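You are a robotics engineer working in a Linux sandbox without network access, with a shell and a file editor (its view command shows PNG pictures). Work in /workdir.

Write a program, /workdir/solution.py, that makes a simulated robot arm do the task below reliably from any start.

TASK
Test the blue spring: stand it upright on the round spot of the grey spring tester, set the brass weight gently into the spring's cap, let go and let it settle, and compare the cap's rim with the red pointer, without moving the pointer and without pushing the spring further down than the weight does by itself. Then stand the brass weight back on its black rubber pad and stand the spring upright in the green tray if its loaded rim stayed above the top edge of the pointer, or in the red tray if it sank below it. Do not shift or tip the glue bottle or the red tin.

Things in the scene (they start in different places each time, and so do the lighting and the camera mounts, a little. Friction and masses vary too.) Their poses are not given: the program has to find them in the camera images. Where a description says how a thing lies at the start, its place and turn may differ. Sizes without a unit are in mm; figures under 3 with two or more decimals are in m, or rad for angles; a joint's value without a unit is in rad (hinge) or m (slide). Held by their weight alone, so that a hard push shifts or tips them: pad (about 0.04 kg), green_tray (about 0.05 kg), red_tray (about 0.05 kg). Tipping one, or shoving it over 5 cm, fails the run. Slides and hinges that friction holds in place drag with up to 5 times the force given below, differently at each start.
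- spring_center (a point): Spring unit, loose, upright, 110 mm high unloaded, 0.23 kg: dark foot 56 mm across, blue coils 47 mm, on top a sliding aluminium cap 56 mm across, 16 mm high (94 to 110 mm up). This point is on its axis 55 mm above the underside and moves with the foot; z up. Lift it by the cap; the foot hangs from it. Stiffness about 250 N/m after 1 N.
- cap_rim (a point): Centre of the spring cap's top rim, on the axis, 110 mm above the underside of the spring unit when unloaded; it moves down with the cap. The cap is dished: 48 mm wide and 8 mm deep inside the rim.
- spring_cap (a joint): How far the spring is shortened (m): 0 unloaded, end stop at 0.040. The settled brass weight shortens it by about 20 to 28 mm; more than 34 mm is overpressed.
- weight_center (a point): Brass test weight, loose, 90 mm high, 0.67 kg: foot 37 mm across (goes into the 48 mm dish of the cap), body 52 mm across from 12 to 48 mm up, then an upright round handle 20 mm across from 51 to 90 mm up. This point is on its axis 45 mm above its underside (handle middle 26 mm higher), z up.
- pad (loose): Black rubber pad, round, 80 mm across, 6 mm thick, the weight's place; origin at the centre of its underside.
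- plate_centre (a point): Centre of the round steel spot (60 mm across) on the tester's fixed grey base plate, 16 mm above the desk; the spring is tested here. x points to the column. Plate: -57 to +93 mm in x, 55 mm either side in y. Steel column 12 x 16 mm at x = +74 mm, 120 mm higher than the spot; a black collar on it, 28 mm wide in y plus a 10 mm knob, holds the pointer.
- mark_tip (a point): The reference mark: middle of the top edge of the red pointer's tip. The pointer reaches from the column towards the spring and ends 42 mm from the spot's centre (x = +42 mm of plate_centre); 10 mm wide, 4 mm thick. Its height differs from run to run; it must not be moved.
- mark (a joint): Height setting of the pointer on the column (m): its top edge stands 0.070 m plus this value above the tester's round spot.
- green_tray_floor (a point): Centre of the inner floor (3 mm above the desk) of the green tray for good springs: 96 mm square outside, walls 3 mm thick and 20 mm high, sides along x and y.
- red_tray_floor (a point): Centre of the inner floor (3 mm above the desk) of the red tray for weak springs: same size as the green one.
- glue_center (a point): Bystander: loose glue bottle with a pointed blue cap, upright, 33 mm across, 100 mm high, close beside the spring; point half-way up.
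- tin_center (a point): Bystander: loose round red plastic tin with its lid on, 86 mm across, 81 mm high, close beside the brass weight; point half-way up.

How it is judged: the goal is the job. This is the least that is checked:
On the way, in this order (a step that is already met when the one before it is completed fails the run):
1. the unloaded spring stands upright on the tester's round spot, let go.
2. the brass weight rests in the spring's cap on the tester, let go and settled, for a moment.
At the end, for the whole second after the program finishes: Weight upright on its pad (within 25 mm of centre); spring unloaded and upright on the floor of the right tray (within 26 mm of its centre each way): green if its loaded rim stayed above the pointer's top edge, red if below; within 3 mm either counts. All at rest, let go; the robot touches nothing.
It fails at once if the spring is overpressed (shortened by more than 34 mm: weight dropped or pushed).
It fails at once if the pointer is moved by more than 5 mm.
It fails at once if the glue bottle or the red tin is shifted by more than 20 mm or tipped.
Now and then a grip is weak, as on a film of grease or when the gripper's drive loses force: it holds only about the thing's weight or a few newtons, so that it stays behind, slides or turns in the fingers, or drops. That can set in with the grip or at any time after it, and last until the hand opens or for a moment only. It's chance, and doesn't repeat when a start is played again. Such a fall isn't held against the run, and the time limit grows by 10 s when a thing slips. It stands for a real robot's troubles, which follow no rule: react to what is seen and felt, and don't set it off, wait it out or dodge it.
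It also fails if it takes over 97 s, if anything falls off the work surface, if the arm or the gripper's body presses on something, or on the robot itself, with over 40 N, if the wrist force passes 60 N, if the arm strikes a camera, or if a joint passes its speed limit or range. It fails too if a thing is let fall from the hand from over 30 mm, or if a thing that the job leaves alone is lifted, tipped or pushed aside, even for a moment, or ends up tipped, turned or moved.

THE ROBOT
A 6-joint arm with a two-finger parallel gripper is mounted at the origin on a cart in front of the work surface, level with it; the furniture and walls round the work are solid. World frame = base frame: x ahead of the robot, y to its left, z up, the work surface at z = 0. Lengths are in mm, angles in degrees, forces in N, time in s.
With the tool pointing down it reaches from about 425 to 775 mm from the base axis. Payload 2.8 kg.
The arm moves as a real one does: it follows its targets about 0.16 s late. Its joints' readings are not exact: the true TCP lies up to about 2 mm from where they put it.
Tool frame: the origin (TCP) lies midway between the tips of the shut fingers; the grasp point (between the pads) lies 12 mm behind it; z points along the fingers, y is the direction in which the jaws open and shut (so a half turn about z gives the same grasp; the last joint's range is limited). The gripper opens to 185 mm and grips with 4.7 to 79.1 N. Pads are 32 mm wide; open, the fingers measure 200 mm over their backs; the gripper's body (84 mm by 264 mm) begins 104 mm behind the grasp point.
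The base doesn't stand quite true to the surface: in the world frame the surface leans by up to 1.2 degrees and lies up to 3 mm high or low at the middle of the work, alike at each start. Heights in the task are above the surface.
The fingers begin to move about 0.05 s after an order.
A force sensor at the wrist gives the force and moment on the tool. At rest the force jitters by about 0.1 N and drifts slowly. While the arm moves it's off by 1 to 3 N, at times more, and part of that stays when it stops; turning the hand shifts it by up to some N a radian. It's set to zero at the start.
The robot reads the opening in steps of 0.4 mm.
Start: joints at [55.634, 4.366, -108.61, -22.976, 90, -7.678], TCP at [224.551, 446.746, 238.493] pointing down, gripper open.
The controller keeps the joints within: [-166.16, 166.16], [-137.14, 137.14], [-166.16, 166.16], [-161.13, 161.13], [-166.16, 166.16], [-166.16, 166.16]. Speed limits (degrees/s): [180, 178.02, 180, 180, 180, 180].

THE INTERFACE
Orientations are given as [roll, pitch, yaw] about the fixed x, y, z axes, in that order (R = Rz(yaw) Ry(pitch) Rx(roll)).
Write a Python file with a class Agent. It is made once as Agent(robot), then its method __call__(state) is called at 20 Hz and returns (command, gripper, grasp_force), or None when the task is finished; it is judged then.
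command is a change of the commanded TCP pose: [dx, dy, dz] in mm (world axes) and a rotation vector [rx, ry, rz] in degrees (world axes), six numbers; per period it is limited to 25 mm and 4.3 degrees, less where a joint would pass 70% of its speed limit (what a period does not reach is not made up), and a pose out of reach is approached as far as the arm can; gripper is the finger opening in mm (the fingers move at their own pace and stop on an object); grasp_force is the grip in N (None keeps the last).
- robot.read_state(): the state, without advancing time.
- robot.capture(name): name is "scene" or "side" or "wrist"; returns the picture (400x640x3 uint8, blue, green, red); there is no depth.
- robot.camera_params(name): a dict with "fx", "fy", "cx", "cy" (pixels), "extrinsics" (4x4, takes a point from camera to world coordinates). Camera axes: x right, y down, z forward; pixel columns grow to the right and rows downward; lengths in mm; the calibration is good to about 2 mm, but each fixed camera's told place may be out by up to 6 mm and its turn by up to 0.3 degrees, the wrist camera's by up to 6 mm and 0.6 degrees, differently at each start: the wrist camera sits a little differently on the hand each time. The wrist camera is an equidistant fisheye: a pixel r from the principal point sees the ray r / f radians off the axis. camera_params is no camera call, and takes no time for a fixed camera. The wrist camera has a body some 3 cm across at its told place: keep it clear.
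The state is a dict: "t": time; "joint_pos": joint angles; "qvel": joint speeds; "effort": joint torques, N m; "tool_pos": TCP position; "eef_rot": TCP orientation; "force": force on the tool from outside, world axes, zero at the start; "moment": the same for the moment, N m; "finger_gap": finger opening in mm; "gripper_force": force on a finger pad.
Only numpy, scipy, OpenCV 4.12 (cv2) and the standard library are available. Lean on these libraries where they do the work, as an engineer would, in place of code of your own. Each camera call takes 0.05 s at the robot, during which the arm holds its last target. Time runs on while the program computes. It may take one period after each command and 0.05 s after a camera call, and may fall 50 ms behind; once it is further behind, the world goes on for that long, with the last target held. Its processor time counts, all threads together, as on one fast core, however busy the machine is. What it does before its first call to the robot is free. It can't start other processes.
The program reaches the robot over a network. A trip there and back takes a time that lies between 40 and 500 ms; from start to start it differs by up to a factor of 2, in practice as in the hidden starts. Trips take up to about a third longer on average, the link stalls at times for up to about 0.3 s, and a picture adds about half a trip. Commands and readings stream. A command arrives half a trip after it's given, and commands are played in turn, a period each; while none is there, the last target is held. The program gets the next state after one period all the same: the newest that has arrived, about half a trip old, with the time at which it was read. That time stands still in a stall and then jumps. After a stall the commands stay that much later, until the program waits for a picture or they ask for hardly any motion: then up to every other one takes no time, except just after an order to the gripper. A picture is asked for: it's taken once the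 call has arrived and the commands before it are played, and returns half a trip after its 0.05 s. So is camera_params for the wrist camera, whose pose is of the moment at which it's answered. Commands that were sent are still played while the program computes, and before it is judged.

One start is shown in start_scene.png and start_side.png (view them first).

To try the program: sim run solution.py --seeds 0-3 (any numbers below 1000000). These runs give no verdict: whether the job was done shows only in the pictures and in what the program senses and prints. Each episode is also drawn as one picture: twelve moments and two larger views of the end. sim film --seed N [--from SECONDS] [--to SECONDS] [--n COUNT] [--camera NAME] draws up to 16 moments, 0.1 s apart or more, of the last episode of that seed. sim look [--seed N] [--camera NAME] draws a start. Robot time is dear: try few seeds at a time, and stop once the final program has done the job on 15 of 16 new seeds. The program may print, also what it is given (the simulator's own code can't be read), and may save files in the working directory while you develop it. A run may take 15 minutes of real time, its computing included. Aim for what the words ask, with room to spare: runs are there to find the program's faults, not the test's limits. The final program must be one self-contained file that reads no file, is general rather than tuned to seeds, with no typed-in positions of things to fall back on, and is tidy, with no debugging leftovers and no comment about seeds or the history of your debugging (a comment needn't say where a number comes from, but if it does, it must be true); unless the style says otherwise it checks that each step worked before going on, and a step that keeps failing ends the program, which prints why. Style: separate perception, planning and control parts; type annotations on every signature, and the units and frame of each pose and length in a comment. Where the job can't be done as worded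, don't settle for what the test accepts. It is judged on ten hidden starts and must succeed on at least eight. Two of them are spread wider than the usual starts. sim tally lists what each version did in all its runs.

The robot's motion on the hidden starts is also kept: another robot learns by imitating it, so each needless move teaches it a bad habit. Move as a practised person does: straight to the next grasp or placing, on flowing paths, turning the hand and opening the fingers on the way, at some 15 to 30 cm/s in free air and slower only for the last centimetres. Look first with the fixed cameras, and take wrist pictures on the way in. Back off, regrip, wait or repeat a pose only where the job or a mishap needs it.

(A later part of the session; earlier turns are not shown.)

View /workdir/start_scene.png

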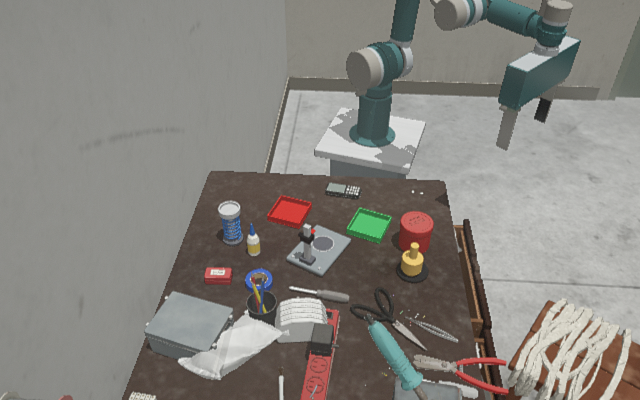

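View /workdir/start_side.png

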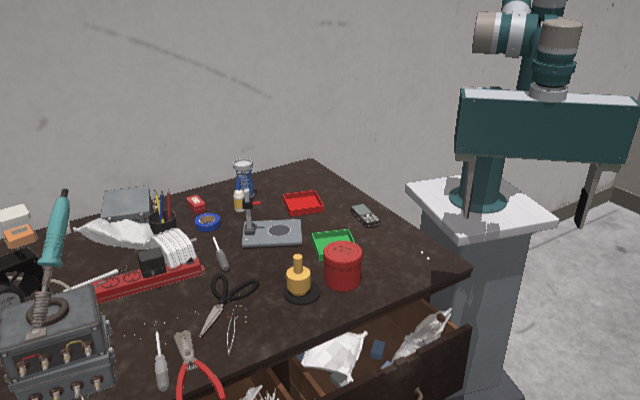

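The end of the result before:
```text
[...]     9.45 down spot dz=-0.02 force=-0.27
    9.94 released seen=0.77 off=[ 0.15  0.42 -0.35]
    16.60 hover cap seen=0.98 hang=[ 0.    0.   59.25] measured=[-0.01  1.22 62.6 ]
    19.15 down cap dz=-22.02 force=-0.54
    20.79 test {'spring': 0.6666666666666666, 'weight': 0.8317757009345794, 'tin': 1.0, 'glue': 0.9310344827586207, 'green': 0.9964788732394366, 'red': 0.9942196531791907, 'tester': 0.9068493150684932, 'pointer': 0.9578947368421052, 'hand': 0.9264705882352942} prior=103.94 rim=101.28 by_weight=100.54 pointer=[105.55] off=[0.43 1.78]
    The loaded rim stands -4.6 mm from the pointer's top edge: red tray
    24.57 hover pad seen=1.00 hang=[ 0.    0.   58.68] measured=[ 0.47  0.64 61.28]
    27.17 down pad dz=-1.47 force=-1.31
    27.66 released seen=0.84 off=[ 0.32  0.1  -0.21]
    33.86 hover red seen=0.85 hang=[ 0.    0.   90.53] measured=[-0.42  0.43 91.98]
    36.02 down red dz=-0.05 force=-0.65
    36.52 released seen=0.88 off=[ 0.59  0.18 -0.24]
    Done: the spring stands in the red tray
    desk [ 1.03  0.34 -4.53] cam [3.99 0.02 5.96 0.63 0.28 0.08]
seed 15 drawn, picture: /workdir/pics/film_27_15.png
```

View /workdir/pics/film_27_15.png

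```bash
cd /workdir; cat > dev/lg.py <<'E'
import pickle,sys,numpy as np
np.set_printoptions(precision=1,suppress=True,linewidth=200)
d=pickle.load(open(f'data/r{sys.argv[1]}.pkl','rb'));a,b=float(sys.argv[2]),float(sys.argv[3]);k=int(sys.argv[4]) if len(sys.argv)>4 else 1
for st,tg,ps,c in d['log'][::k]:
    if a<=st['t']<=b: print(f"{st['t']:.2f}",tg*[1,1,1,57.3],(ps-tg)[:3],st['force'],f"gap {st['finger_gap']:.1f} gf {st['gripper_force']:.1f}",c and c[1])
E
python3 dev/lg.py 15 0 28 2
```

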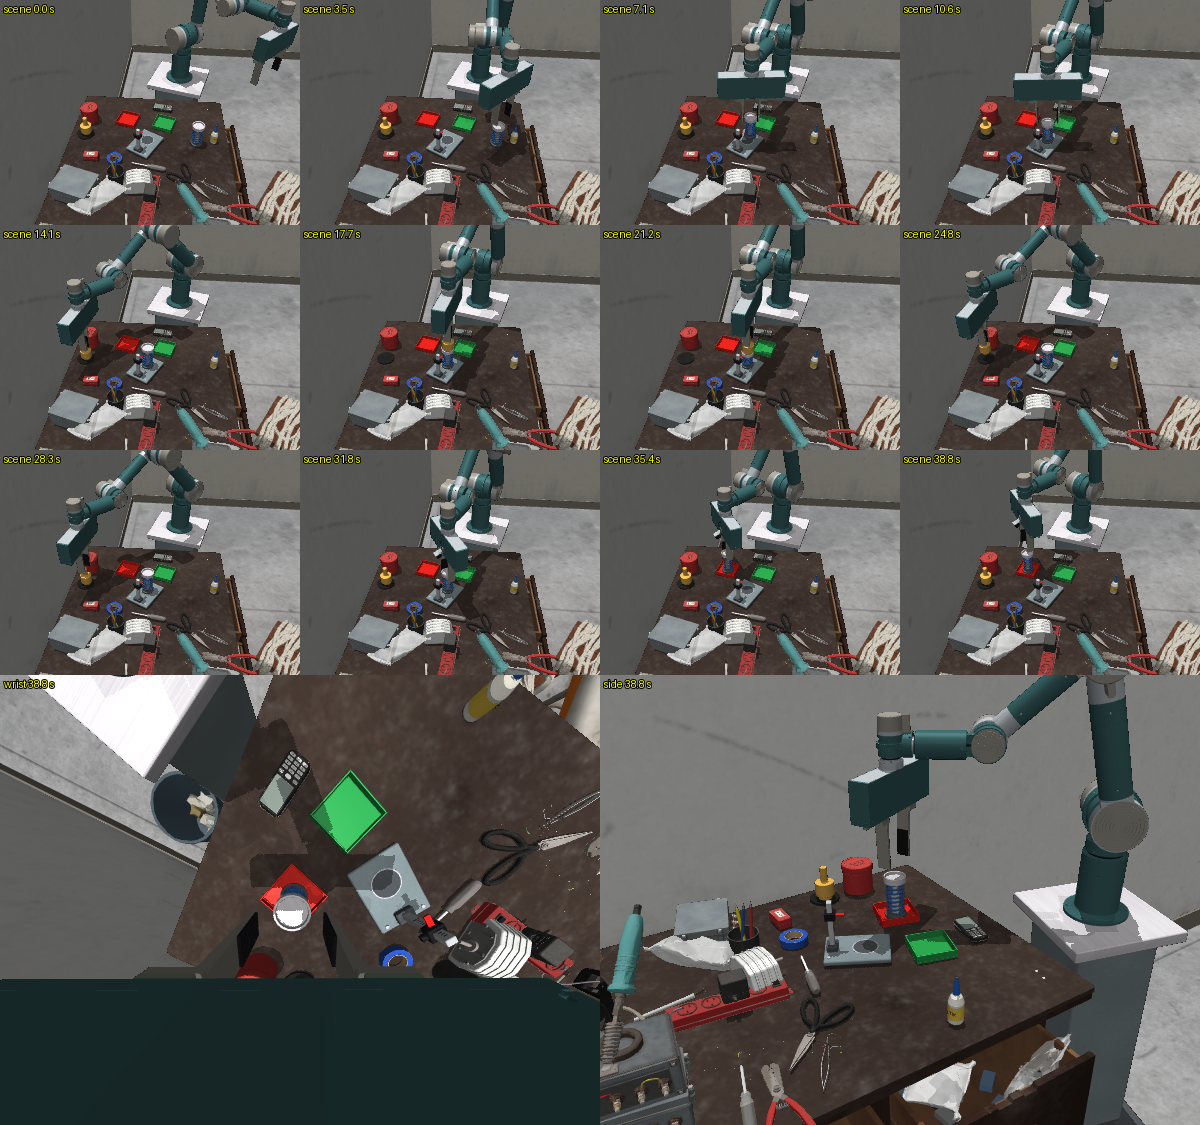

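```text
0.00 [222.5 449.1 229.2  63.3] [-0.4  0.3  0.1] [0. 0. 0.] gap 184.6 gf 0.0 184.60000000000002
1.02 [226.3 446.3 228.1  63.3] [-4.2  3.2  1.2] [0.3 0.1 0. ] gap 184.6 gf 0.0 184.60000000000002
1.12 [236.8 438.3 225.2  63.3] [-14.7  11.1   4.2] [ 0.3  0.3 -0.3] gap 184.6 gf 0.0 184.60000000000002
1.23 [254.1 425.4 220.4  63.3] [-30.3  23.4   9.5] [-0.9  1.2  0.2] gap 184.6 gf 0.0 184.60000000000002
1.32 [274.8 409.8 214.7  63.3] [-44.3  34.7  14.1] [-1.   1.   1.1] gap 184.6 gf 0.0 184.60000000000002
1.43 [295.8 394.  208.9  63.2] [-52.4  40.5  15.9] [-1.1  0.8 -1.8] gap 184.6 gf 0.0 184.60000000000002
1.52 [316.9 378.2 203.   63.2] [-55.3  42.7  16.9] [ 1.6 -0.6  0. ] gap 184.6 gf 0.0 80
1.62 [338.  362.3 197.2  63.2] [-55.9  43.4  18.7] [ 0.7 -1.2 -0.3] gap 184.6 gf 0.0 80
1.73 [359.1 346.5 191.4  63.2] [-55.9  43.6  19.8] [ 0.  -0.4  0.8] gap 175.7 gf 0.0 80
1.82 [380.2 330.7 185.5  63.2] [-55.9  43.5  19.8] [ 1.2 -0.2  0. ] gap 158.0 gf 0.0 80
1.93 [401.2 314.8 179.7  63.1] [-55.9  43.4  19.7] [-0.3  1.  -0.2] gap 139.5 gf 0.0 80
2.02 [422.3 299.  173.9  63.1] [-56.   43.4  19.7] [-1.3 -0.7  1.6] gap 120.7 gf 0.0 80
2.12 [443.4 283.2 168.   63.1] [-57.3  42.5  18. ] [-1.8  0.5 -0.8] gap 101.9 gf 0.0 80
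2.23 [464.5 267.3 162.2  63.1] [-59.   41.6  16.2] [-0.3 -0.7  0.1] gap 84.5 gf 0.0 80
2.33 [485.5 251.5 156.4  63. ] [-59.   41.8  16.3] [-1.1 -1.4 -1.6] gap 80.6 gf 0.0 80
2.42 [504.7 237.1 151.1  63. ] [-57.1  40.5  15.9] [-0.1 -0.   0.5] gap 80.2 gf 0.0 80
2.52 [518.6 226.6 147.2  63. ] [-50.1  35.2  14. ] [-0.5 -0.1  0.7] gap 79.9 gf 0.0 80
2.62 [525.1 221.8 145.4  63. ] [-36.4  24.9  10.1] [-0.5 -0.9  0.2] gap 79.9 gf 0.0 80
2.73 [526.6 220.6 145.   63. ] [-20.8  13.1   5.6] [ 1.   0.3 -0.2] gap 79.9 gf 0.0 80
2.83 [526.6 220.6 145.   63. ] [-8.7  4.7  2.5] [ 0.9 -0.4 -1.4] gap 79.9 gf 0.0 80
2.92 [526.6 220.6 145.   63. ] [-2.8  1.2  1.2] [ 0.8 -0.6 -0.2] gap 79.9 gf 0.0 80
3.02 [527.1 221.6 146.3  63. ] [-0.3  0.9  1.5] [ 0.3 -0.2  0.3] gap 79.9 gf 0.0 80
3.27 [527.  220.8 143.6  63. ] [-0.1  1.8  4.1] [-0.1  0.1  0.1] gap 79.9 gf 0.0 80
3.38 [526.9 219.3 136.6  63. ] [ 0.2  3.4 10.8] [-0.2  0.1 -0.2] gap 79.9 gf 0.0 80
3.48 [526.9 218.2 127.1  63. ] [ 1.6  4.3 20.2] [-0.5  0.5  0.2] gap 79.9 gf 0.0 80
3.58 [526.8 218.  117.2  63. ] [ 3.9  4.  28.1] [-0.1  0.4  1. ] gap 79.9 gf 0.0 80
3.67 [526.8 218.  107.2  63. ] [ 2.6  2.3 29. ] [-1.1  0.2 -0.4] gap 79.9 gf 0.0 80
3.77 [526.8 218.   98.   63. ] [ 1.4  1.1 27.3] [-1.1 -0.2 -0.3] gap 79.9 gf 0.0 80
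3.88 [526.8 218.   92.1  63. ] [ 1.3  0.8 23.2] [-0.5  0.3 -0.5] gap 79.9 gf 0.0 80
3.98 [526.8 218.   90.1  63. ] [ 1.2  0.6 15.4] [0.2 0.2 0.6] gap 79.9 gf 0.0 80
4.08 [526.8 218.   90.   63. ] [0.8 0.4 7.1] [-0.2  0.4 -0.7] gap 79.9 gf 0.0 80
4.17 [526.8 218.   90.   63. ] [0.3 0.2 2.2] [-0.3  0.  -0.6] gap 79.9 gf 0.0 80
4.28 [526.8 218.   90.   63. ] [0.5 0.2 1.1] [-0.2  0.1 -0.2] gap 79.9 gf 0.0 80
4.38 [526.8 218.   90.   63. ] [0.8 0.3 1.3] [-0.1  0.1  0.3] gap 79.9 gf 0.0 80
4.47 [526.8 218.   90.   63. ] [0.7 0.3 1.3] [-0.1 -0.1  0.1] gap 79.9 gf 0.0 80
4.58 [526.8 218.   90.   63. ] [0.6 0.3 1.2] [-0.2 -0.1 -0.2] gap 79.9 gf 0.0 80
4.67 [526.8 218.   90.   63. ] [0.6 0.3 1.1] [-0.4 -0.1  0.2] gap 79.9 gf 0.0 80
4.78 [526.8 218.   90.   63. ] [0.5 0.3 1.1] [-0.2 -0.1  0. ] gap 79.9 gf 0.0 80
4.88 [526.8 218.   90.   63. ] [0.5 0.3 1.1] [0.  0.2 0.1] gap 79.9 gf 0.0 80
4.97 [526.8 218.   90.   63. ] [0.5 0.1 0.9] [-0.2  0.   0.1] gap 79.9 gf 0.0 80
5.08 [526.8 218.   90.   63. ] [0.5 0.  0.7] [ 0.1 -0.1  0.4] gap 79.9 gf 0.0 0.0
5.17 [526.8 218.   90.   63. ] [0.4 0.  0.7] [-0.2  0.1  0.3] gap 77.7 gf 0.0 0.0
5.28 [526.8 218.   90.   63. ] [0.4 0.  0.7] [-0.2 -0.2  0.1] gap 62.5 gf 0.0 0.0
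5.38 [526.8 218.   90.   63. ] [0.5 0.  0.7] [-0.4  0.2  0.6] gap 55.4 gf 20.0 0.0
5.47 [526.8 218.   90.9  63. ] [ 0.5  0.  -0.2] [-0.3  0.2  0.7] gap 55.4 gf 20.0 0.0
5.58 [526.8 218.   94.8  63. ] [ 0.5  0.  -4.1] [-0.3  0.4  0.7] gap 55.4 gf 20.0 0.0
5.67 [527.  217.6 102.8  62.9] [  0.3   0.4 -12.1] [-0.1  0.1  0.5] gap 55.4 gf 20.0 0.0
5.78 [528.3 213.9 112.1  62.2] [ -1.9   3.9 -21.6] [0.8 0.  0.4] gap 55.4 gf 20.0 0.0
5.88 [531.9 203.6 119.5  60.2] [ -8.5  13.4 -26.4] [-0.5 -0.3 -4.3] gap 55.4 gf 20.0 0.0
5.97 [537.8 186.7 123.9  56.8] [-13.2  30.5 -20.8] [-0.3  1.2 -3.1] gap 55.4 gf 20.0 0.0
6.08 [544.9 166.5 126.8  52.8] [-16.2  46.  -12.4] [-0.4  2.5 -1.5] gap 55.4 gf 20.0 0.0
6.17 [552.1 145.9 129.5  48.7] [-18.1  53.8  -7.7] [-0.5  0.9 -0.3] gap 55.4 gf 20.0 0.0
6.28 [559.4 125.3 131.9  44.7] [-19.   55.8  -6.3] [ 1.1 -0.3 -0.2] gap 55.4 gf 20.0 0.0
6.38 [566.6 104.6 133.4  40.6] [-19.4  56.1  -5.1] [-1.3 -0.1 -1.1] gap 55.4 gf 20.0 0.0
6.47 [573.9  83.9 134.1  36.5] [-19.4  56.2  -3.3] [ 1.2 -1.  -3.9] gap 55.4 gf 20.0 0.0
6.58 [581.2  63.1 134.3  32.4] [-19.2  56.3  -0.2] [-1.8  1.  -2.3] gap 55.4 gf 20.0 0.0
6.67 [588.4  42.6 134.5  28.3] [-18.6  56.1   3. ] [ 0.4  0.3 -1.8] gap 55.4 gf 20.0 0.0
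6.78 [594.6  24.9 134.6  24.8] [-17.5  53.1   3.8] [-1.8  0.5 -2.3] gap 55.4 gf 20.0 0.0
6.88 [598.7  13.3 134.7  22.5] [-14.5  44.1   3.8] [-0.3  0.2 -2. ] gap 55.4 gf 20.0 0.0
6.97 [600.3   8.5 134.7  21.6] [-9.5 29.3  3.9] [-0.9  0.8 -1.7] gap 55.4 gf 20.0 0.0
7.08 [600.6   7.7 134.7  21.4] [-4.3 14.5  3.8] [ 0.2 -0.9 -1.2] gap 55.4 gf 20.0 0.0
7.17 [600.6   7.7 134.7  21.4] [-1.2  5.1  2.8] [ 0.7 -1.7 -2.5] gap 55.4 gf 20.0 0.0
7.28 [600.6   7.7 134.7  21.4] [-0.1  1.5  1.7] [ 0.3 -1.  -1.7] gap 55.4 gf 20.0 0.0
7.60 [600.7   7.5 132.7  21.4] [0.9 1.6 4. ] [ 0.2 -0.1 -2.2] gap 55.4 gf 20.0 0.0
7.70 [600.4   7.1 126.2  21.4] [ 1.3  1.9 10.4] [ 0.1  0.3 -2.1] gap 55.4 gf 20.0 0.0
7.80 [600.2   7.  120.3  21.4] [ 1.8  1.1 15.9] [-0.3 -0.  -1.9] gap 55.4 gf 20.0 0.0
7.90 [600.1   6.9 116.1  21.4] [ 3.1  0.  17.5] [ 0.9 -1.3 -0.7] gap 55.4 gf 20.0 0.0
8.00 [600.1   6.9 113.1  21.4] [ 1.4  0.  12.8] [-0.4  0.5 -1.9] gap 55.4 gf 20.0 0.0
8.10 [600.    6.8 111.1  21.4] [0.2 0.2 8.4] [-0.6  0.4 -2.3] gap 55.4 gf 20.0 0.0
8.20 [600.    6.8 109.6  21.4] [0.2 0.3 6. ] [ 0.1  0.  -1.9] gap 55.4 gf 20.0 0.0
8.30 [600.    6.8 108.6  21.4] [0.3 0.3 4.7] [-0.2 -0.  -2.3] gap 55.4 gf 20.0 0.0
8.40 [600.    6.8 107.8  21.4] [0.4 0.3 3.7] [-0.  -0.4 -2.1] gap 55.4 gf 20.0 0.0
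8.50 [600.    6.8 107.5  21.4] [0.4 0.3 2.7] [ 0.2 -0.2 -1.9] gap 55.4 gf 20.0 0.0
8.60 [600.    6.8 107.3  21.4] [0.4 0.3 2. ] [-0.1  0.2 -2.2] gap 55.4 gf 20.0 0.0
8.70 [600.    6.8 106.9  21.4] [0.3 0.3 1.7] [-0.  -0.1 -2.1] gap 55.4 gf 20.0 0.0
8.80 [600.    6.8 106.6  21.4] [0.3 0.3 1.7] [ 0.4 -0.3 -2. ] gap 55.4 gf 20.0 0.0
8.90 [600.    6.8 106.3  21.4] [0.4 0.3 1.8] [ 0.  -0.1 -1.8] gap 55.4 gf 20.0 0.0
9.00 [600.    6.8 106.   21.4] [0.3 0.3 1.7] [ 0.2 -0.1 -1.9] gap 55.4 gf 20.0 0.0
9.10 [600.    6.8 105.7  21.4] [0.3 0.3 1.6] [ 0.3  0.  -1.8] gap 55.4 gf 20.0 0.0
9.20 [600.    6.8 105.4  21.4] [0.3 0.3 1.6] [ 0.1 -0.1 -2. ] gap 55.4 gf 20.0 0.0
9.30 [600.    6.8 105.1  21.4] [0.3 0.3 1.6] [ 0.4 -0.2 -1.2] gap 55.4 gf 20.0 0.0
9.40 [600.    6.8 106.7  21.4] [0.5 0.3 0. ] [-0.2  0.2 -0.2] gap 55.4 gf 20.0 0.0
9.50 [600.    6.8 106.7  21.4] [ 0.7  0.3 -0.1] [-0.2  0.4  0.9] gap 55.4 gf 20.0 80
9.60 [600.    6.8 106.7  21.4] [ 0.6  0.3 -0.2] [-0.1 -0.3 -0. ] gap 57.5 gf 0.0 80
9.70 [600.    6.8 106.7  21.4] [ 0.6  0.3 -0.2] [ 0.3 -0.1  0. ] gap 72.8 gf 0.0 80
9.80 [600.2   6.8 108.   21.4] [-0.2  0.4 -1.1] [ 0.6 -0.3  0.2] gap 79.2 gf 0.0 80
10.11 [600.2   6.8 110.2  21.4] [-0.5  0.4 -3.4] [ 0.1 -0.3  0.4] gap 79.9 gf 0.0 80
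10.21 [600.2   6.8 116.2  21.4] [-0.5  0.4 -8.9] [ 0.2 -0.2  0.2] gap 79.9 gf 0.0 80
10.31 [600.2   6.6 125.9  21.5] [ -1.2   0.9 -17.9] [-0.  -0.1 -0.1] gap 79.9 gf 0.0 80
10.41 [600.7   3.7 136.3  22.2] [ -2.3   4.1 -25.2] [-0.3 -0.3 -1.1] gap 79.9 gf 0.0 80
10.51 [602.1  -6.2 143.7  24.7] [ -2.9  13.9 -24.5] [ 0.1 -0.3  1.1] gap 79.9 gf 0.0 80
10.61 [604.8 -24.9 146.9  29.5] [ -4.5  31.2 -16.8] [-0.4  1.1  0.7] gap 79.9 gf 0.0 48
10.71 [608.4 -49.1 147.5  35.6] [-6.6 49.9 -7.5] [0.6 1.  0.8] gap 79.9 gf 0.0 48
10.81 [612.2 -74.8 147.   42.1] [-8.1 62.9 -0.6] [1.1 0.8 1.4] gap 71.0 gf 0.0 48
10.91 [ 615.9 -100.5  145.7   48.6] [-8.6 68.7  5.5] [ 0.7  0.8 -0.4] gap 54.0 gf 0.0 48
11.01 [ 619.7 -126.2  143.8   55.1] [-8.5 70.2  9.1] [ 0.4  2.6 -0.6] gap 48.6 gf 0.0 48
11.11 [ 623.5 -151.8  141.7   61.6] [-8.7 70.4 10.4] [-1.   0.6 -0.3] gap 47.9 gf 0.0 48
11.21 [ 627.2 -177.5  139.6   68.1] [-8.8 70.4 10.9] [-0.2  2.1  2.1] gap 47.9 gf 0.0 48
11.31 [ 631.  -203.2  137.5   74.6] [-8.9 70.4 11.1] [0.2 0.1 1.1] gap 47.9 gf 0.0 48
11.41 [ 634.8 -228.9  135.3   81.1] [-8.9 70.5 11.1] [ 0.6 -0.8 -0.5] gap 47.9 gf 0.0 48
11.51 [ 638.2 -252.7  133.4   87.1] [-8.5 68.6 11. ] [ 0.4 -1.2  2.1] gap 47.9 gf 0.0 48
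11.61 [ 640.9 -270.5  131.9   91.6] [-7.3 60.8 10.4] [1.4 0.3 1.2] gap 47.9 gf 0.0 48
11.71 [ 642.1 -279.1  131.2   93.8] [-4.9 44.6  9.1] [-0.7 -1.   0.3] gap 47.9 gf 0.0 48
11.81 [ 642.5 -281.4  131.    94.4] [-2.1 25.2  7.5] [ 0.3 -2.  -0. ] gap 47.9 gf 0.0 48
11.91 [ 642.5 -281.4  131.    94.4] [-0.  10.4  6.2] [-1.2 -1.6  0.1] gap 47.9 gf 0.0 48
12.01 [ 642.5 -281.4  131.    94.4] [0.9 3.3 5.5] [-0.7 -1.   0.3] gap 47.9 gf 0.0 48
12.11 [ 642.5 -281.4  131.    94.4] [1.  1.3 4.7] [-0.6 -0.4  0.4] gap 47.9 gf 0.0 48
12.21 [ 642.5 -281.4  131.    94.4] [0.8 1.1 3.3] [-0.2 -0.5  0.3] gap 47.9 gf 0.0 48
12.31 [ 642.5 -281.4  131.    94.4] [0.6 1.  2.2] [-0.6 -0.3  0.4] gap 47.9 gf 0.0 48
12.41 [ 642.9 -281.3  131.8   94.4] [0.5 0.9 1.4] [-0.  -0.3  0.5] gap 47.9 gf 0.0 48
12.66 [ 642.7 -281.5  129.    94.4] [0.7 1.1 4. ] [-0.1  0.2  0.4] gap 47.9 gf 0.0 48
12.76 [ 642.3 -282.   121.8   94.4] [ 1.   1.4 11. ] [-0.1  0.1  0.2] gap 47.9 gf 0.0 48
12.86 [ 642.  -282.3  112.2   94.4] [ 0.9  1.3 19.6] [-0.6  0.5 -0.2] gap 47.9 gf 0.0 48
12.96 [ 641.9 -282.3  102.2   94.4] [ 2.5 -0.2 27.5] [ 0.6 -0.6  0.9] gap 47.9 gf 0.0 48
13.06 [ 641.9 -282.3   92.2   94.4] [ 1.8 -0.4 29. ] [-0.  -0.1  1.2] gap 47.9 gf 0.0 48
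13.16 [ 641.9 -282.3   82.2   94.4] [ 0.5  0.  27.6] [0.1 0.4 0.5] gap 47.9 gf 0.0 48
13.26 [ 641.9 -282.3   72.8   94.4] [ 0.1  0.1 26.4] [ 0.1 -0.2  0.3] gap 47.9 gf 0.0 48
13.36 [ 641.9 -282.3   66.4   94.4] [ 0.  -0.  22.8] [-0.7 -0.3  0.7] gap 47.9 gf 0.0 48
13.46 [ 641.9 -282.3   64.2   94.4] [-0.1 -0.1 15.4] [-0.6 -0.1 -0. ] gap 47.9 gf 0.0 48
13.56 [ 641.9 -282.3   64.    94.4] [-0.4 -0.1  7.1] [-0.8 -0.6 -1.4] gap 47.9 gf 0.0 48
13.66 [ 641.9 -282.3   64.    94.4] [-0.6 -0.   2.1] [-0.1 -0.1 -0.7] gap 47.9 gf 0.0 48
13.76 [ 641.9 -282.3   64.    94.4] [-0.2 -0.1  0.9] [-0.6 -0.1 -0.3] gap 47.9 gf 0.0 0.0
13.86 [ 641.9 -282.3   64.    94.4] [ 0.2 -0.3  1.2] [-0.2 -0.1  0.2] gap 47.9 gf 0.0 0.0
13.96 [ 641.9 -282.3   64.    94.4] [ 0.3 -0.3  1.2] [-0.3  0.1  0.2] gap 39.1 gf 0.0 0.0
14.06 [ 641.9 -282.3   64.    94.4] [ 0.3 -0.3  1.3] [-0.4  0.   0.3] gap 21.7 gf 0.0 0.0
14.16 [ 641.9 -282.3   64.    94.4] [ 0.3 -0.3  1.3] [-1.4 -0.2  0.8] gap 19.5 gf 25.0 0.0
14.26 [ 641.9 -282.3   64.9   94.4] [ 0.2 -0.3  0.3] [-0.9 -0.1  3. ] gap 19.5 gf 25.0 0.0
14.36 [ 641.9 -282.3   68.8   94.4] [ 0.2 -0.3 -3.6] [-1.1 -0.3  3.1] gap 19.5 gf 25.0 0.0
14.46 [ 641.9 -282.    76.9   94.4] [  0.3  -0.6 -11.7] [-1.1 -0.2  3.1] gap 19.5 gf 25.0 0.0
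14.56 [ 641.4 -278.5   87.6   94.4] [  0.6  -4.  -22.3] [ 1.7 -1.8  2.6] gap 19.5 gf 25.0 0.0
14.66 [ 640.  -268.7   98.5   94.4] [ -1.4 -11.6 -32.7] [-0.4  0.5 -9.1] gap 19.5 gf 25.0 0.0
14.76 [ 637.6 -252.8  108.8   94.4] [ -0.2 -26.  -34.8] [-1.  -2.4 -8.5] gap 19.5 gf 25.0 0.0
14.86 [ 634.9 -233.7  118.7   94.4] [  4.7 -40.9 -29.4] [-0.1 -1.6 -7.2] gap 19.5 gf 25.0 0.0
14.96 [ 632.1 -214.3  128.6   94.4] [  9.8 -50.3 -23. ] [ 2.3 -2.2 -4.7] gap 19.5 gf 25.0 0.0
15.06 [ 629.2 -194.8  138.5   94.4] [ 10.3 -52.8 -22.4] [ 1.3 -0.9 -5.7] gap 19.5 gf 25.0 0.0
15.16 [ 626.4 -175.4  148.4   94.4] [ 10.  -53.  -22.9] [ 0.4  0.6 -6.8] gap 19.5 gf 25.0 0.0
15.26 [ 623.6 -155.9  158.3   94.4] [ 10.1 -52.8 -22.9] [ 0.   0.3 -7.1] gap 19.5 gf 25.0 0.0
15.36 [ 620.8 -136.5  168.2   94.4] [ 10.1 -52.7 -22.8] [-0.1 -0.1 -6.5] gap 19.5 gf 25.0 0.0
15.46 [ 618.  -117.   178.    94.4] [ 10.1 -52.6 -22.8] [-0.1  0.4 -5. ] gap 19.5 gf 25.0 0.0
15.56 [615.2 -97.6 187.9  94.4] [ 10.1 -52.5 -22.8] [-1.1 -0.5 -5.8] gap 19.5 gf 25.0 0.0
15.66 [612.3 -78.1 197.6  94.4] [ 10.  -52.5 -22.5] [-1.9  0.8 -7.4] gap 19.5 gf 25.0 0.0
15.76 [609.4 -58.2 205.7  94.4] [  9.9 -52.8 -21. ] [-0.5  0.5 -7.8] gap 19.5 gf 25.0 0.0
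15.86 [606.5 -37.5 211.   94.4] [  9.4 -53.6 -17.4] [-0.4  2.  -6.6] gap 19.5 gf 25.0 0.0
15.96 [603.6 -17.7 213.6  94.4] [  9.  -53.5 -11.5] [-1.2 -2.1 -5.7] gap 19.5 gf 25.0 0.0
16.06 [601.4  -2.5 214.7  94.5] [  8.4 -48.4  -5.4] [-1.8 -0.8 -5. ] gap 19.5 gf 25.0 0.0
16.16 [600.3   4.9 215.1  94.5] [  6.6 -35.5  -1.3] [-0.7  0.9 -6.2] gap 19.5 gf 25.0 0.0
16.26 [600.    7.  215.2  94.5] [  4.  -19.4   0.6] [ 0.1  2.5 -6.4] gap 19.5 gf 25.0 0.0
16.36 [600.    7.  215.2  94.5] [ 1.7 -7.   0.8] [-0.1  2.7 -7.1] gap 19.5 gf 25.0 0.0
16.46 [599.7   7.4 214.2  94.5] [ 0.1 -0.2  1.6] [-0.   1.1 -6.8] gap 19.5 gf 25.0 0.0
16.75 [600.    7.7 209.2  94.5] [-0.3 -0.4  6.6] [-0.4  0.1 -6.6] gap 19.5 gf 25.0 0.0
16.85 [600.1   7.8 202.2  94.5] [-0.6 -0.5 13.4] [ 0.  -0.6 -5.8] gap 19.5 gf 25.0 0.0
16.95 [600.2   7.8 195.2  94.5] [-1.1 -0.  19. ] [-0.9 -0.2 -5.5] gap 19.5 gf 25.0 0.0
17.05 [600.2   7.9 188.2  94.5] [-0.1  0.3 21.9] [-0.   0.4 -4.8] gap 19.5 gf 25.0 0.0
17.15 [600.3   7.9 181.2  94.5] [-0.2  0.5 20.7] [ 0.   0.4 -5.7] gap 19.5 gf 25.0 0.0
17.25 [600.3   7.9 175.8  94.5] [-0.3  0.6 17.9] [-1.1  0.4 -6.5] gap 19.5 gf 25.0 0.0
17.35 [600.3   7.9 172.   94.5] [-0.1  0.6 14.5] [-1.   0.  -6.3] gap 19.5 gf 25.0 0.0
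17.45 [600.3   7.9 169.3  94.5] [-0.1  0.6 10.7] [-0.9  0.2 -6.7] gap 19.5 gf 25.0 0.0
17.55 [600.3   7.9 166.3  94.5] [0.1 0.6 9. ] [-0.4  0.1 -5.7] gap 19.5 gf 25.0 0.0
17.65 [600.3   7.9 163.7  94.5] [0.5 0.6 8.7] [-0.8  0.4 -4.1] gap 19.5 gf 25.0 0.0
17.75 [600.3   7.9 162.1  94.5] [0.7 0.6 7.6] [-0.5  0.  -3.3] gap 19.5 gf 25.0 0.0
17.85 [600.3   7.9 161.3  94.5] [0.7 0.6 5.6] [-0.8  0.  -3. ] gap 19.5 gf 25.0 0.0
17.95 [600.3   7.9 160.5  94.5] [0.6 0.6 4.1] [ 0.3  0.3 -2.3] gap 19.5 gf 25.0 0.0
18.05 [600.3   7.9 159.8  94.5] [0.6 0.5 3.3] [ 0.1  0.6 -1.8] gap 19.5 gf 25.0 0.0
18.15 [600.3   7.9 159.4  94.5] [0.6 0.5 2.9] [ 0.3  0.4 -2.1] gap 19.5 gf 25.0 0.0
18.25 [600.3   7.9 158.9  94.5] [0.6 0.5 2.6] [ 0.4  0.2 -1.9] gap 19.5 gf 25.0 0.0
18.35 [600.3   7.9 158.4  94.5] [0.5 0.5 2.4] [ 0.3  0.4 -1.6] gap 19.5 gf 25.0 0.0
18.45 [600.3   7.9 158.4  94.5] [0.5 0.5 1.8] [ 0.6  0.2 -1.3] gap 19.5 gf 25.0 0.0
18.55 [600.3   7.9 158.4  94.5] [0.4 0.4 1.3] [ 0.4  0.4 -1.3] gap 19.5 gf 25.0 0.0
18.65 [600.3   7.9 158.4  94.5] [0.3 0.4 0.9] [ 0.5  0.6 -1.4] gap 19.5 gf 25.0 0.0
18.75 [600.3   7.9 158.2  94.5] [0.3 0.4 1.1] [ 0.4  0.3 -1.4] gap 19.5 gf 25.0 0.0
18.85 [600.3   7.9 157.8  94.5] [0.3 0.4 1.5] [ 0.4  0.4 -1.5] gap 19.5 gf 25.0 0.0
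18.95 [600.3   7.9 157.8  94.5] [0.3 0.4 1.5] [ 0.2  0.5 -1.3] gap 19.5 gf 25.0 0.0
19.05 [600.3   7.9 157.8  94.5] [0.3 0.4 1.2] [ 0.4  0.  -1.1] gap 19.5 gf 25.0 0.0
19.15 [600.3   7.9 157.8  94.5] [0.3 0.4 0.8] [ 0.4  0.3 -1.2] gap 19.5 gf 25.0 48
19.25 [600.3   7.9 157.8  94.5] [0.3 0.4 0.7] [ 0.4  0.2 -1.2] gap 19.5 gf 25.0 48
19.35 [600.3   7.9 157.8  94.5] [0.3 0.4 0.7] [-0.3  0.2  0.1] gap 28.4 gf 0.0 48
19.45 [600.3   7.9 157.8  94.5] [0.3 0.4 0.8] [-0.2  0.1 -0. ] gap 44.0 gf 0.0 48
19.55 [600.3   7.9 157.8  94.5] [0.3 0.4 0.8] [-0.5  0.2  0.3] gap 47.6 gf 0.0 48
19.65 [600.3   7.9 157.8  94.5] [0.3 0.4 0.8] [-0.3 -0.1  0.3] gap 47.9 gf 0.0 48
19.75 [600.3   7.9 157.8  94.5] [0.3 0.4 0.8] [-0.3  0.1  0.1] gap 47.9 gf 0.0 48
19.85 [600.3   7.9 157.8  94.5] [0.3 0.4 0.7] [-0.3  0.1  0.2] gap 47.9 gf 0.0 48
19.95 [600.3   7.9 157.8  94.5] [0.3 0.4 0.8] [-0.1  0.1  0.2] gap 47.9 gf 0.0 48
20.05 [600.3   7.9 157.8  94.5] [0.3 0.4 0.8] [-0.4  0.   0.2] gap 47.9 gf 0.0 48
20.15 [600.3   7.9 157.8  94.5] [0.3 0.4 0.8] [-0.4  0.   0. ] gap 47.9 gf 0.0 48
20.25 [600.3   7.9 157.8  94.5] [0.3 0.4 0.7] [-0.2  0.3  0.1] gap 47.9 gf 0.0 48
20.35 [600.3   7.9 157.8  94.5] [0.3 0.4 0.7] [-0.4  0.2  0.4] gap 47.9 gf 0.0 48
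20.45 [600.3   7.9 157.8  94.5] [0.3 0.4 0.8] [-0.1  0.3  0.2] gap 47.9 gf 0.0 48
20.97 [600.5   7.7 156.2  94.5] [0.3 0.3 2.8] [-0.5  0.1  0.2] gap 47.9 gf 0.0 48
21.07 [600.4   7.9 152.3  94.5] [0.3 0.1 6.7] [-0.3  0.1  0. ] gap 47.9 gf 0.0 48
21.17 [600.4   8.  150.5  94.5] [ 0.7 -0.   8.2] [-0.7 -0.2  0.6] gap 47.9 gf 0.0 48
21.27 [600.4   8.  150.5  94.5] [ 0.6 -0.1  5.5] [-0.3  0.2  0.5] gap 47.9 gf 0.0 48
21.37 [600.4   8.  150.5  94.5] [-0.1  0.3  1.8] [-0.9 -0.2 -0.5] gap 47.9 gf 0.0 48
21.47 [600.4   8.  150.5  94.5] [-0.1  0.4  0.4] [-0.2  0.2 -0.3] gap 47.9 gf 0.0 0.0
21.57 [600.4   8.  150.5  94.5] [0.2 0.4 0.6] [-0.3  0.4  0.4] gap 45.8 gf 0.0 0.0
21.67 [600.4   8.  150.5  94.5] [0.2 0.4 0.6] [-0.2 -0.2  0.3] gap 30.5 gf 0.0 0.0
21.77 [600.4   8.  150.5  94.5] [0.3 0.4 0.7] [-0.2  0.   0.3] gap 19.5 gf 25.0 0.0
21.87 [600.4   8.  150.8  94.5] [0.3 0.4 0.4] [-0.  -0.   0.2] gap 19.5 gf 25.0 0.0
21.97 [600.4   8.  152.9  94.5] [ 0.3  0.4 -1.7] [ 0.  -0.   0.1] gap 19.5 gf 25.0 0.0
22.07 [600.4   8.  158.9  94.5] [ 0.3  0.4 -7.7] [0.1 0.2 0.2] gap 19.5 gf 25.0 0.0
22.17 [600.4   8.  168.8  94.5] [  0.3   0.4 -17.6] [ 0.6 -0.   0.6] gap 19.5 gf 25.0 0.0
22.27 [600.4   8.  180.5  94.5] [ -2.1   0.7 -29.3] [ 0.4 -0.5 -2. ] gap 19.5 gf 25.0 0.0
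22.37 [600.5   7.6 192.4  94.5] [ -2.6   1.2 -34. ] [-0.7 -0.5 -3.4] gap 19.5 gf 25.0 0.0
22.47 [601.    4.2 202.5  94.5] [ -2.4   4.7 -32.6] [ 0.7  0.4 -5.8] gap 19.5 gf 25.0 0.0
22.57 [602.4  -5.7 209.   94.5] [ -3.6  14.8 -27.4] [ 1.  -1.  -5.8] gap 19.5 gf 25.0 0.0
22.67 [604.8 -22.7 211.1  94.5] [ -5.5  31.7 -18.2] [-0.4  0.8 -6.4] gap 19.5 gf 25.0 0.0
22.77 [607.8 -43.2 209.3  94.5] [-7.2 47.5 -7. ] [-0.4  2.7 -6.1] gap 19.5 gf 25.0 0.0
22.87 [610.7 -63.7 203.8  94.5] [-7.6 55.2  4.8] [-0.2  1.9 -7.4] gap 19.5 gf 25.0 0.0
22.97 [613.5 -83.7 195.5  94.5] [-6.9 55.9 17.4] [ 1.   0.2 -3.8] gap 19.5 gf 25.0 0.0
23.07 [ 616.3 -103.3  186.    94.6] [-7.5 54.4 23.9] [ 0.6  1.3 -6.1] gap 19.5 gf 25.0 0.0
23.17 [ 619.1 -122.9  176.5   94.6] [-8.8 53.7 25.8] [ 0.2  0.4 -6.9] gap 19.5 gf 25.0 0.0
23.27 [ 621.9 -142.5  166.9   94.6] [-8.7 53.4 26.7] [-0.1  0.1 -7.9] gap 19.5 gf 25.0 0.0
23.37 [ 624.7 -162.1  157.3   94.6] [-8.1 53.1 26.8] [-0.5  1.3 -7.3] gap 19.5 gf 25.0 0.0
23.47 [ 627.5 -181.7  147.8   94.6] [-7.8 53.  26.3] [ 1.8  0.7 -6.7] gap 19.5 gf 25.0 0.0
23.57 [ 630.4 -201.3  138.2   94.6] [-7.6 52.9 26. ] [ 0.3  0.8 -6.1] gap 19.5 gf 25.0 0.0
23.67 [ 633.2 -221.   128.6   94.7] [-7.7 52.9 25.9] [-1.4 -1.  -5.6] gap 19.5 gf 25.0 0.0
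23.77 [ 636.  -240.6  119.1   94.7] [-7.7 52.9 25.9] [-1.5 -0.6 -5.7] gap 19.5 gf 25.0 0.0
23.87 [ 638.6 -258.9  110.1   94.7] [-7.6 51.7 25.2] [-1.3 -0.2 -7.6] gap 19.5 gf 25.0 0.0
23.97 [ 640.6 -273.   103.3   94.7] [-6.8 46.2 22.5] [-0.3  1.8 -5.8] gap 19.5 gf 25.0 0.0
24.07 [ 641.6 -280.2   99.7   94.7] [-5.3 34.2 16.5] [-0.2  0.5 -8.2] gap 19.5 gf 25.0 0.0
24.17 [ 641.9 -282.2   98.7   94.7] [-3.5 19.4  9.1] [ 1.3 -1.3 -7.4] gap 19.5 gf 25.0 0.0
24.27 [ 641.9 -282.3   98.7   94.7] [-1.9  7.8  3.3] [-0.4 -1.5 -7.9] gap 19.5 gf 25.0 0.0
24.37 [ 641.9 -282.3   98.7   94.7] [-0.8  2.3  1. ] [-0.6 -0.5 -6.6] gap 19.5 gf 25.0 0.0
24.62 [ 642.1 -282.5   95.6   94.7] [0.5 0.6 4.4] [-0.2  0.1 -6.6] gap 19.5 gf 25.0 0.0
24.72 [ 642.  -282.4   89.1   94.7] [ 0.7  0.5 10.9] [-0.1  0.2 -6.4] gap 19.5 gf 25.0 0.0
24.82 [ 642.  -282.4   82.1   94.7] [ 1.4  0.1 17.3] [-0.2  0.1 -6.7] gap 19.5 gf 25.0 0.0
24.92 [ 641.9 -282.4   76.8   94.7] [ 3.2 -1.  20.4] [ 0.8 -0.7 -5. ] gap 19.5 gf 25.0 0.0
25.02 [ 641.9 -282.4   73.    94.7] [ 2.7 -0.8 17.2] [ 1.   0.1 -6.3] gap 19.5 gf 25.0 0.0
25.12 [ 641.9 -282.3   70.4   94.7] [ 0.9  0.1 11.3] [-0.4 -0.3 -7.1] gap 19.5 gf 25.0 0.0
25.22 [ 641.9 -282.3   68.5   94.7] [0.3 0.3 7.6] [ 0.1  0.6 -7.1] gap 19.5 gf 25.0 0.0
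25.32 [ 641.9 -282.3   67.2   94.7] [0.4 0.2 5.8] [-0.4  0.5 -6.6] gap 19.5 gf 25.0 0.0
25.42 [ 641.9 -282.3   66.3   94.7] [0.4 0.2 4.6] [-0.4  0.3 -6. ] gap 19.5 gf 25.0 0.0
25.52 [ 641.9 -282.3   65.6   94.7] [0.4 0.2 3.6] [-0.3 -0.  -6.4] gap 19.5 gf 25.0 0.0
25.62 [ 641.9 -282.3   65.6   94.7] [0.3 0.2 2.3] [-0.5  0.1 -6.3] gap 19.5 gf 25.0 0.0
25.72 [ 641.9 -282.3   65.4   94.7] [0.3 0.2 1.7] [-0.3 -0.2 -6.8] gap 19.5 gf 25.0 0.0
25.82 [ 641.9 -282.3   65.    94.7] [0.2 0.2 1.6] [-0.3  0.1 -6.7] gap 19.5 gf 25.0 0.0
25.92 [ 641.9 -282.3   64.7   94.7] [0.3 0.2 1.8] [-0.4  0.2 -6.2] gap 19.5 gf 25.0 0.0
26.02 [ 641.9 -282.3   64.4   94.7] [0.3 0.2 1.8] [-0.3  0.5 -6.3] gap 19.5 gf 25.0 0.0
26.12 [ 641.9 -282.3   64.1   94.7] [0.2 0.2 1.7] [-0.3  0.2 -6.4] gap 19.5 gf 25.0 0.0
26.22 [ 641.9 -282.3   63.8   94.7] [0.2 0.2 1.6] [-0.4  0.1 -6.5] gap 19.5 gf 25.0 0.0
26.32 [ 641.9 -282.3   63.5   94.7] [0.2 0.2 1.6] [-0.1  0.2 -6.2] gap 19.5 gf 25.0 0.0
26.42 [ 641.9 -282.3   63.2   94.7] [0.2 0.2 1.6] [-0.3  0.1 -6.2] gap 19.5 gf 25.0 0.0
26.52 [ 641.9 -282.3   62.9   94.7] [0.2 0.2 1.6] [-0.1  0.2 -6.3] gap 19.5 gf 25.0 0.0
26.62 [ 641.9 -282.3   62.6   94.7] [0.2 0.2 1.6] [-0.6  0.1 -6.3] gap 19.5 gf 25.0 0.0
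26.72 [ 641.9 -282.3   62.3   94.7] [0.2 0.2 1.6] [-0.1  0.2 -6.6] gap 19.5 gf 25.0 0.0
26.82 [ 641.9 -282.3   62.    94.7] [0.2 0.2 1.6] [ 0.   0.2 -6.3] gap 19.5 gf 25.0 0.0
26.92 [ 641.9 -282.3   61.7   94.7] [0.2 0.2 1.6] [-0.3  0.3 -6.4] gap 19.5 gf 25.0 0.0
27.02 [ 641.9 -282.3   61.4   94.7] [0.3 0.1 1.8] [-1.3  1.  -3.7] gap 19.5 gf 25.0 0.0
27.12 [ 641.9 -282.3   63.2   94.7] [ 0.5  0.  -0. ] [-3.1  0.8 -1.5] gap 19.5 gf 25.0 0.0
27.22 [ 641.9 -282.3   63.2   94.7] [ 0.6 -0.1 -0. ] [-4.3  1.2  1.3] gap 19.5 gf 25.0 48
27.32 [ 641.9 -282.3   63.2   94.7] [ 0.7 -0.1  0.1] [-0.3  0.2  0.9] gap 21.7 gf 0.0 48
27.42 [ 641.9 -282.3   63.2   94.7] [ 0.7 -0.1  0.1] [-0.2  0.2 -0.1] gap 36.9 gf 0.0 48
27.52 [ 642.4 -282.6   63.9   94.7] [ 0.5  0.  -0.4] [-0.   0.1  0.4] gap 46.5 gf 0.0 48
27.76 [ 642.4 -282.6   66.    94.7] [ 0.2  0.2 -2.8] [-0.1  0.3  0.3] gap 47.9 gf 0.0 48
27.86 [ 642.4 -282.6   72.    94.7] [-0.2  0.4 -9.1] [-0.3  0.1 -0.3] gap 47.9 gf 0.0 48
27.96 [ 642.4 -282.6   81.9   94.7] [ -0.8   0.7 -18.2] [-0.4 -0.3 -0.3] gap 47.9 gf 0.0 48
```

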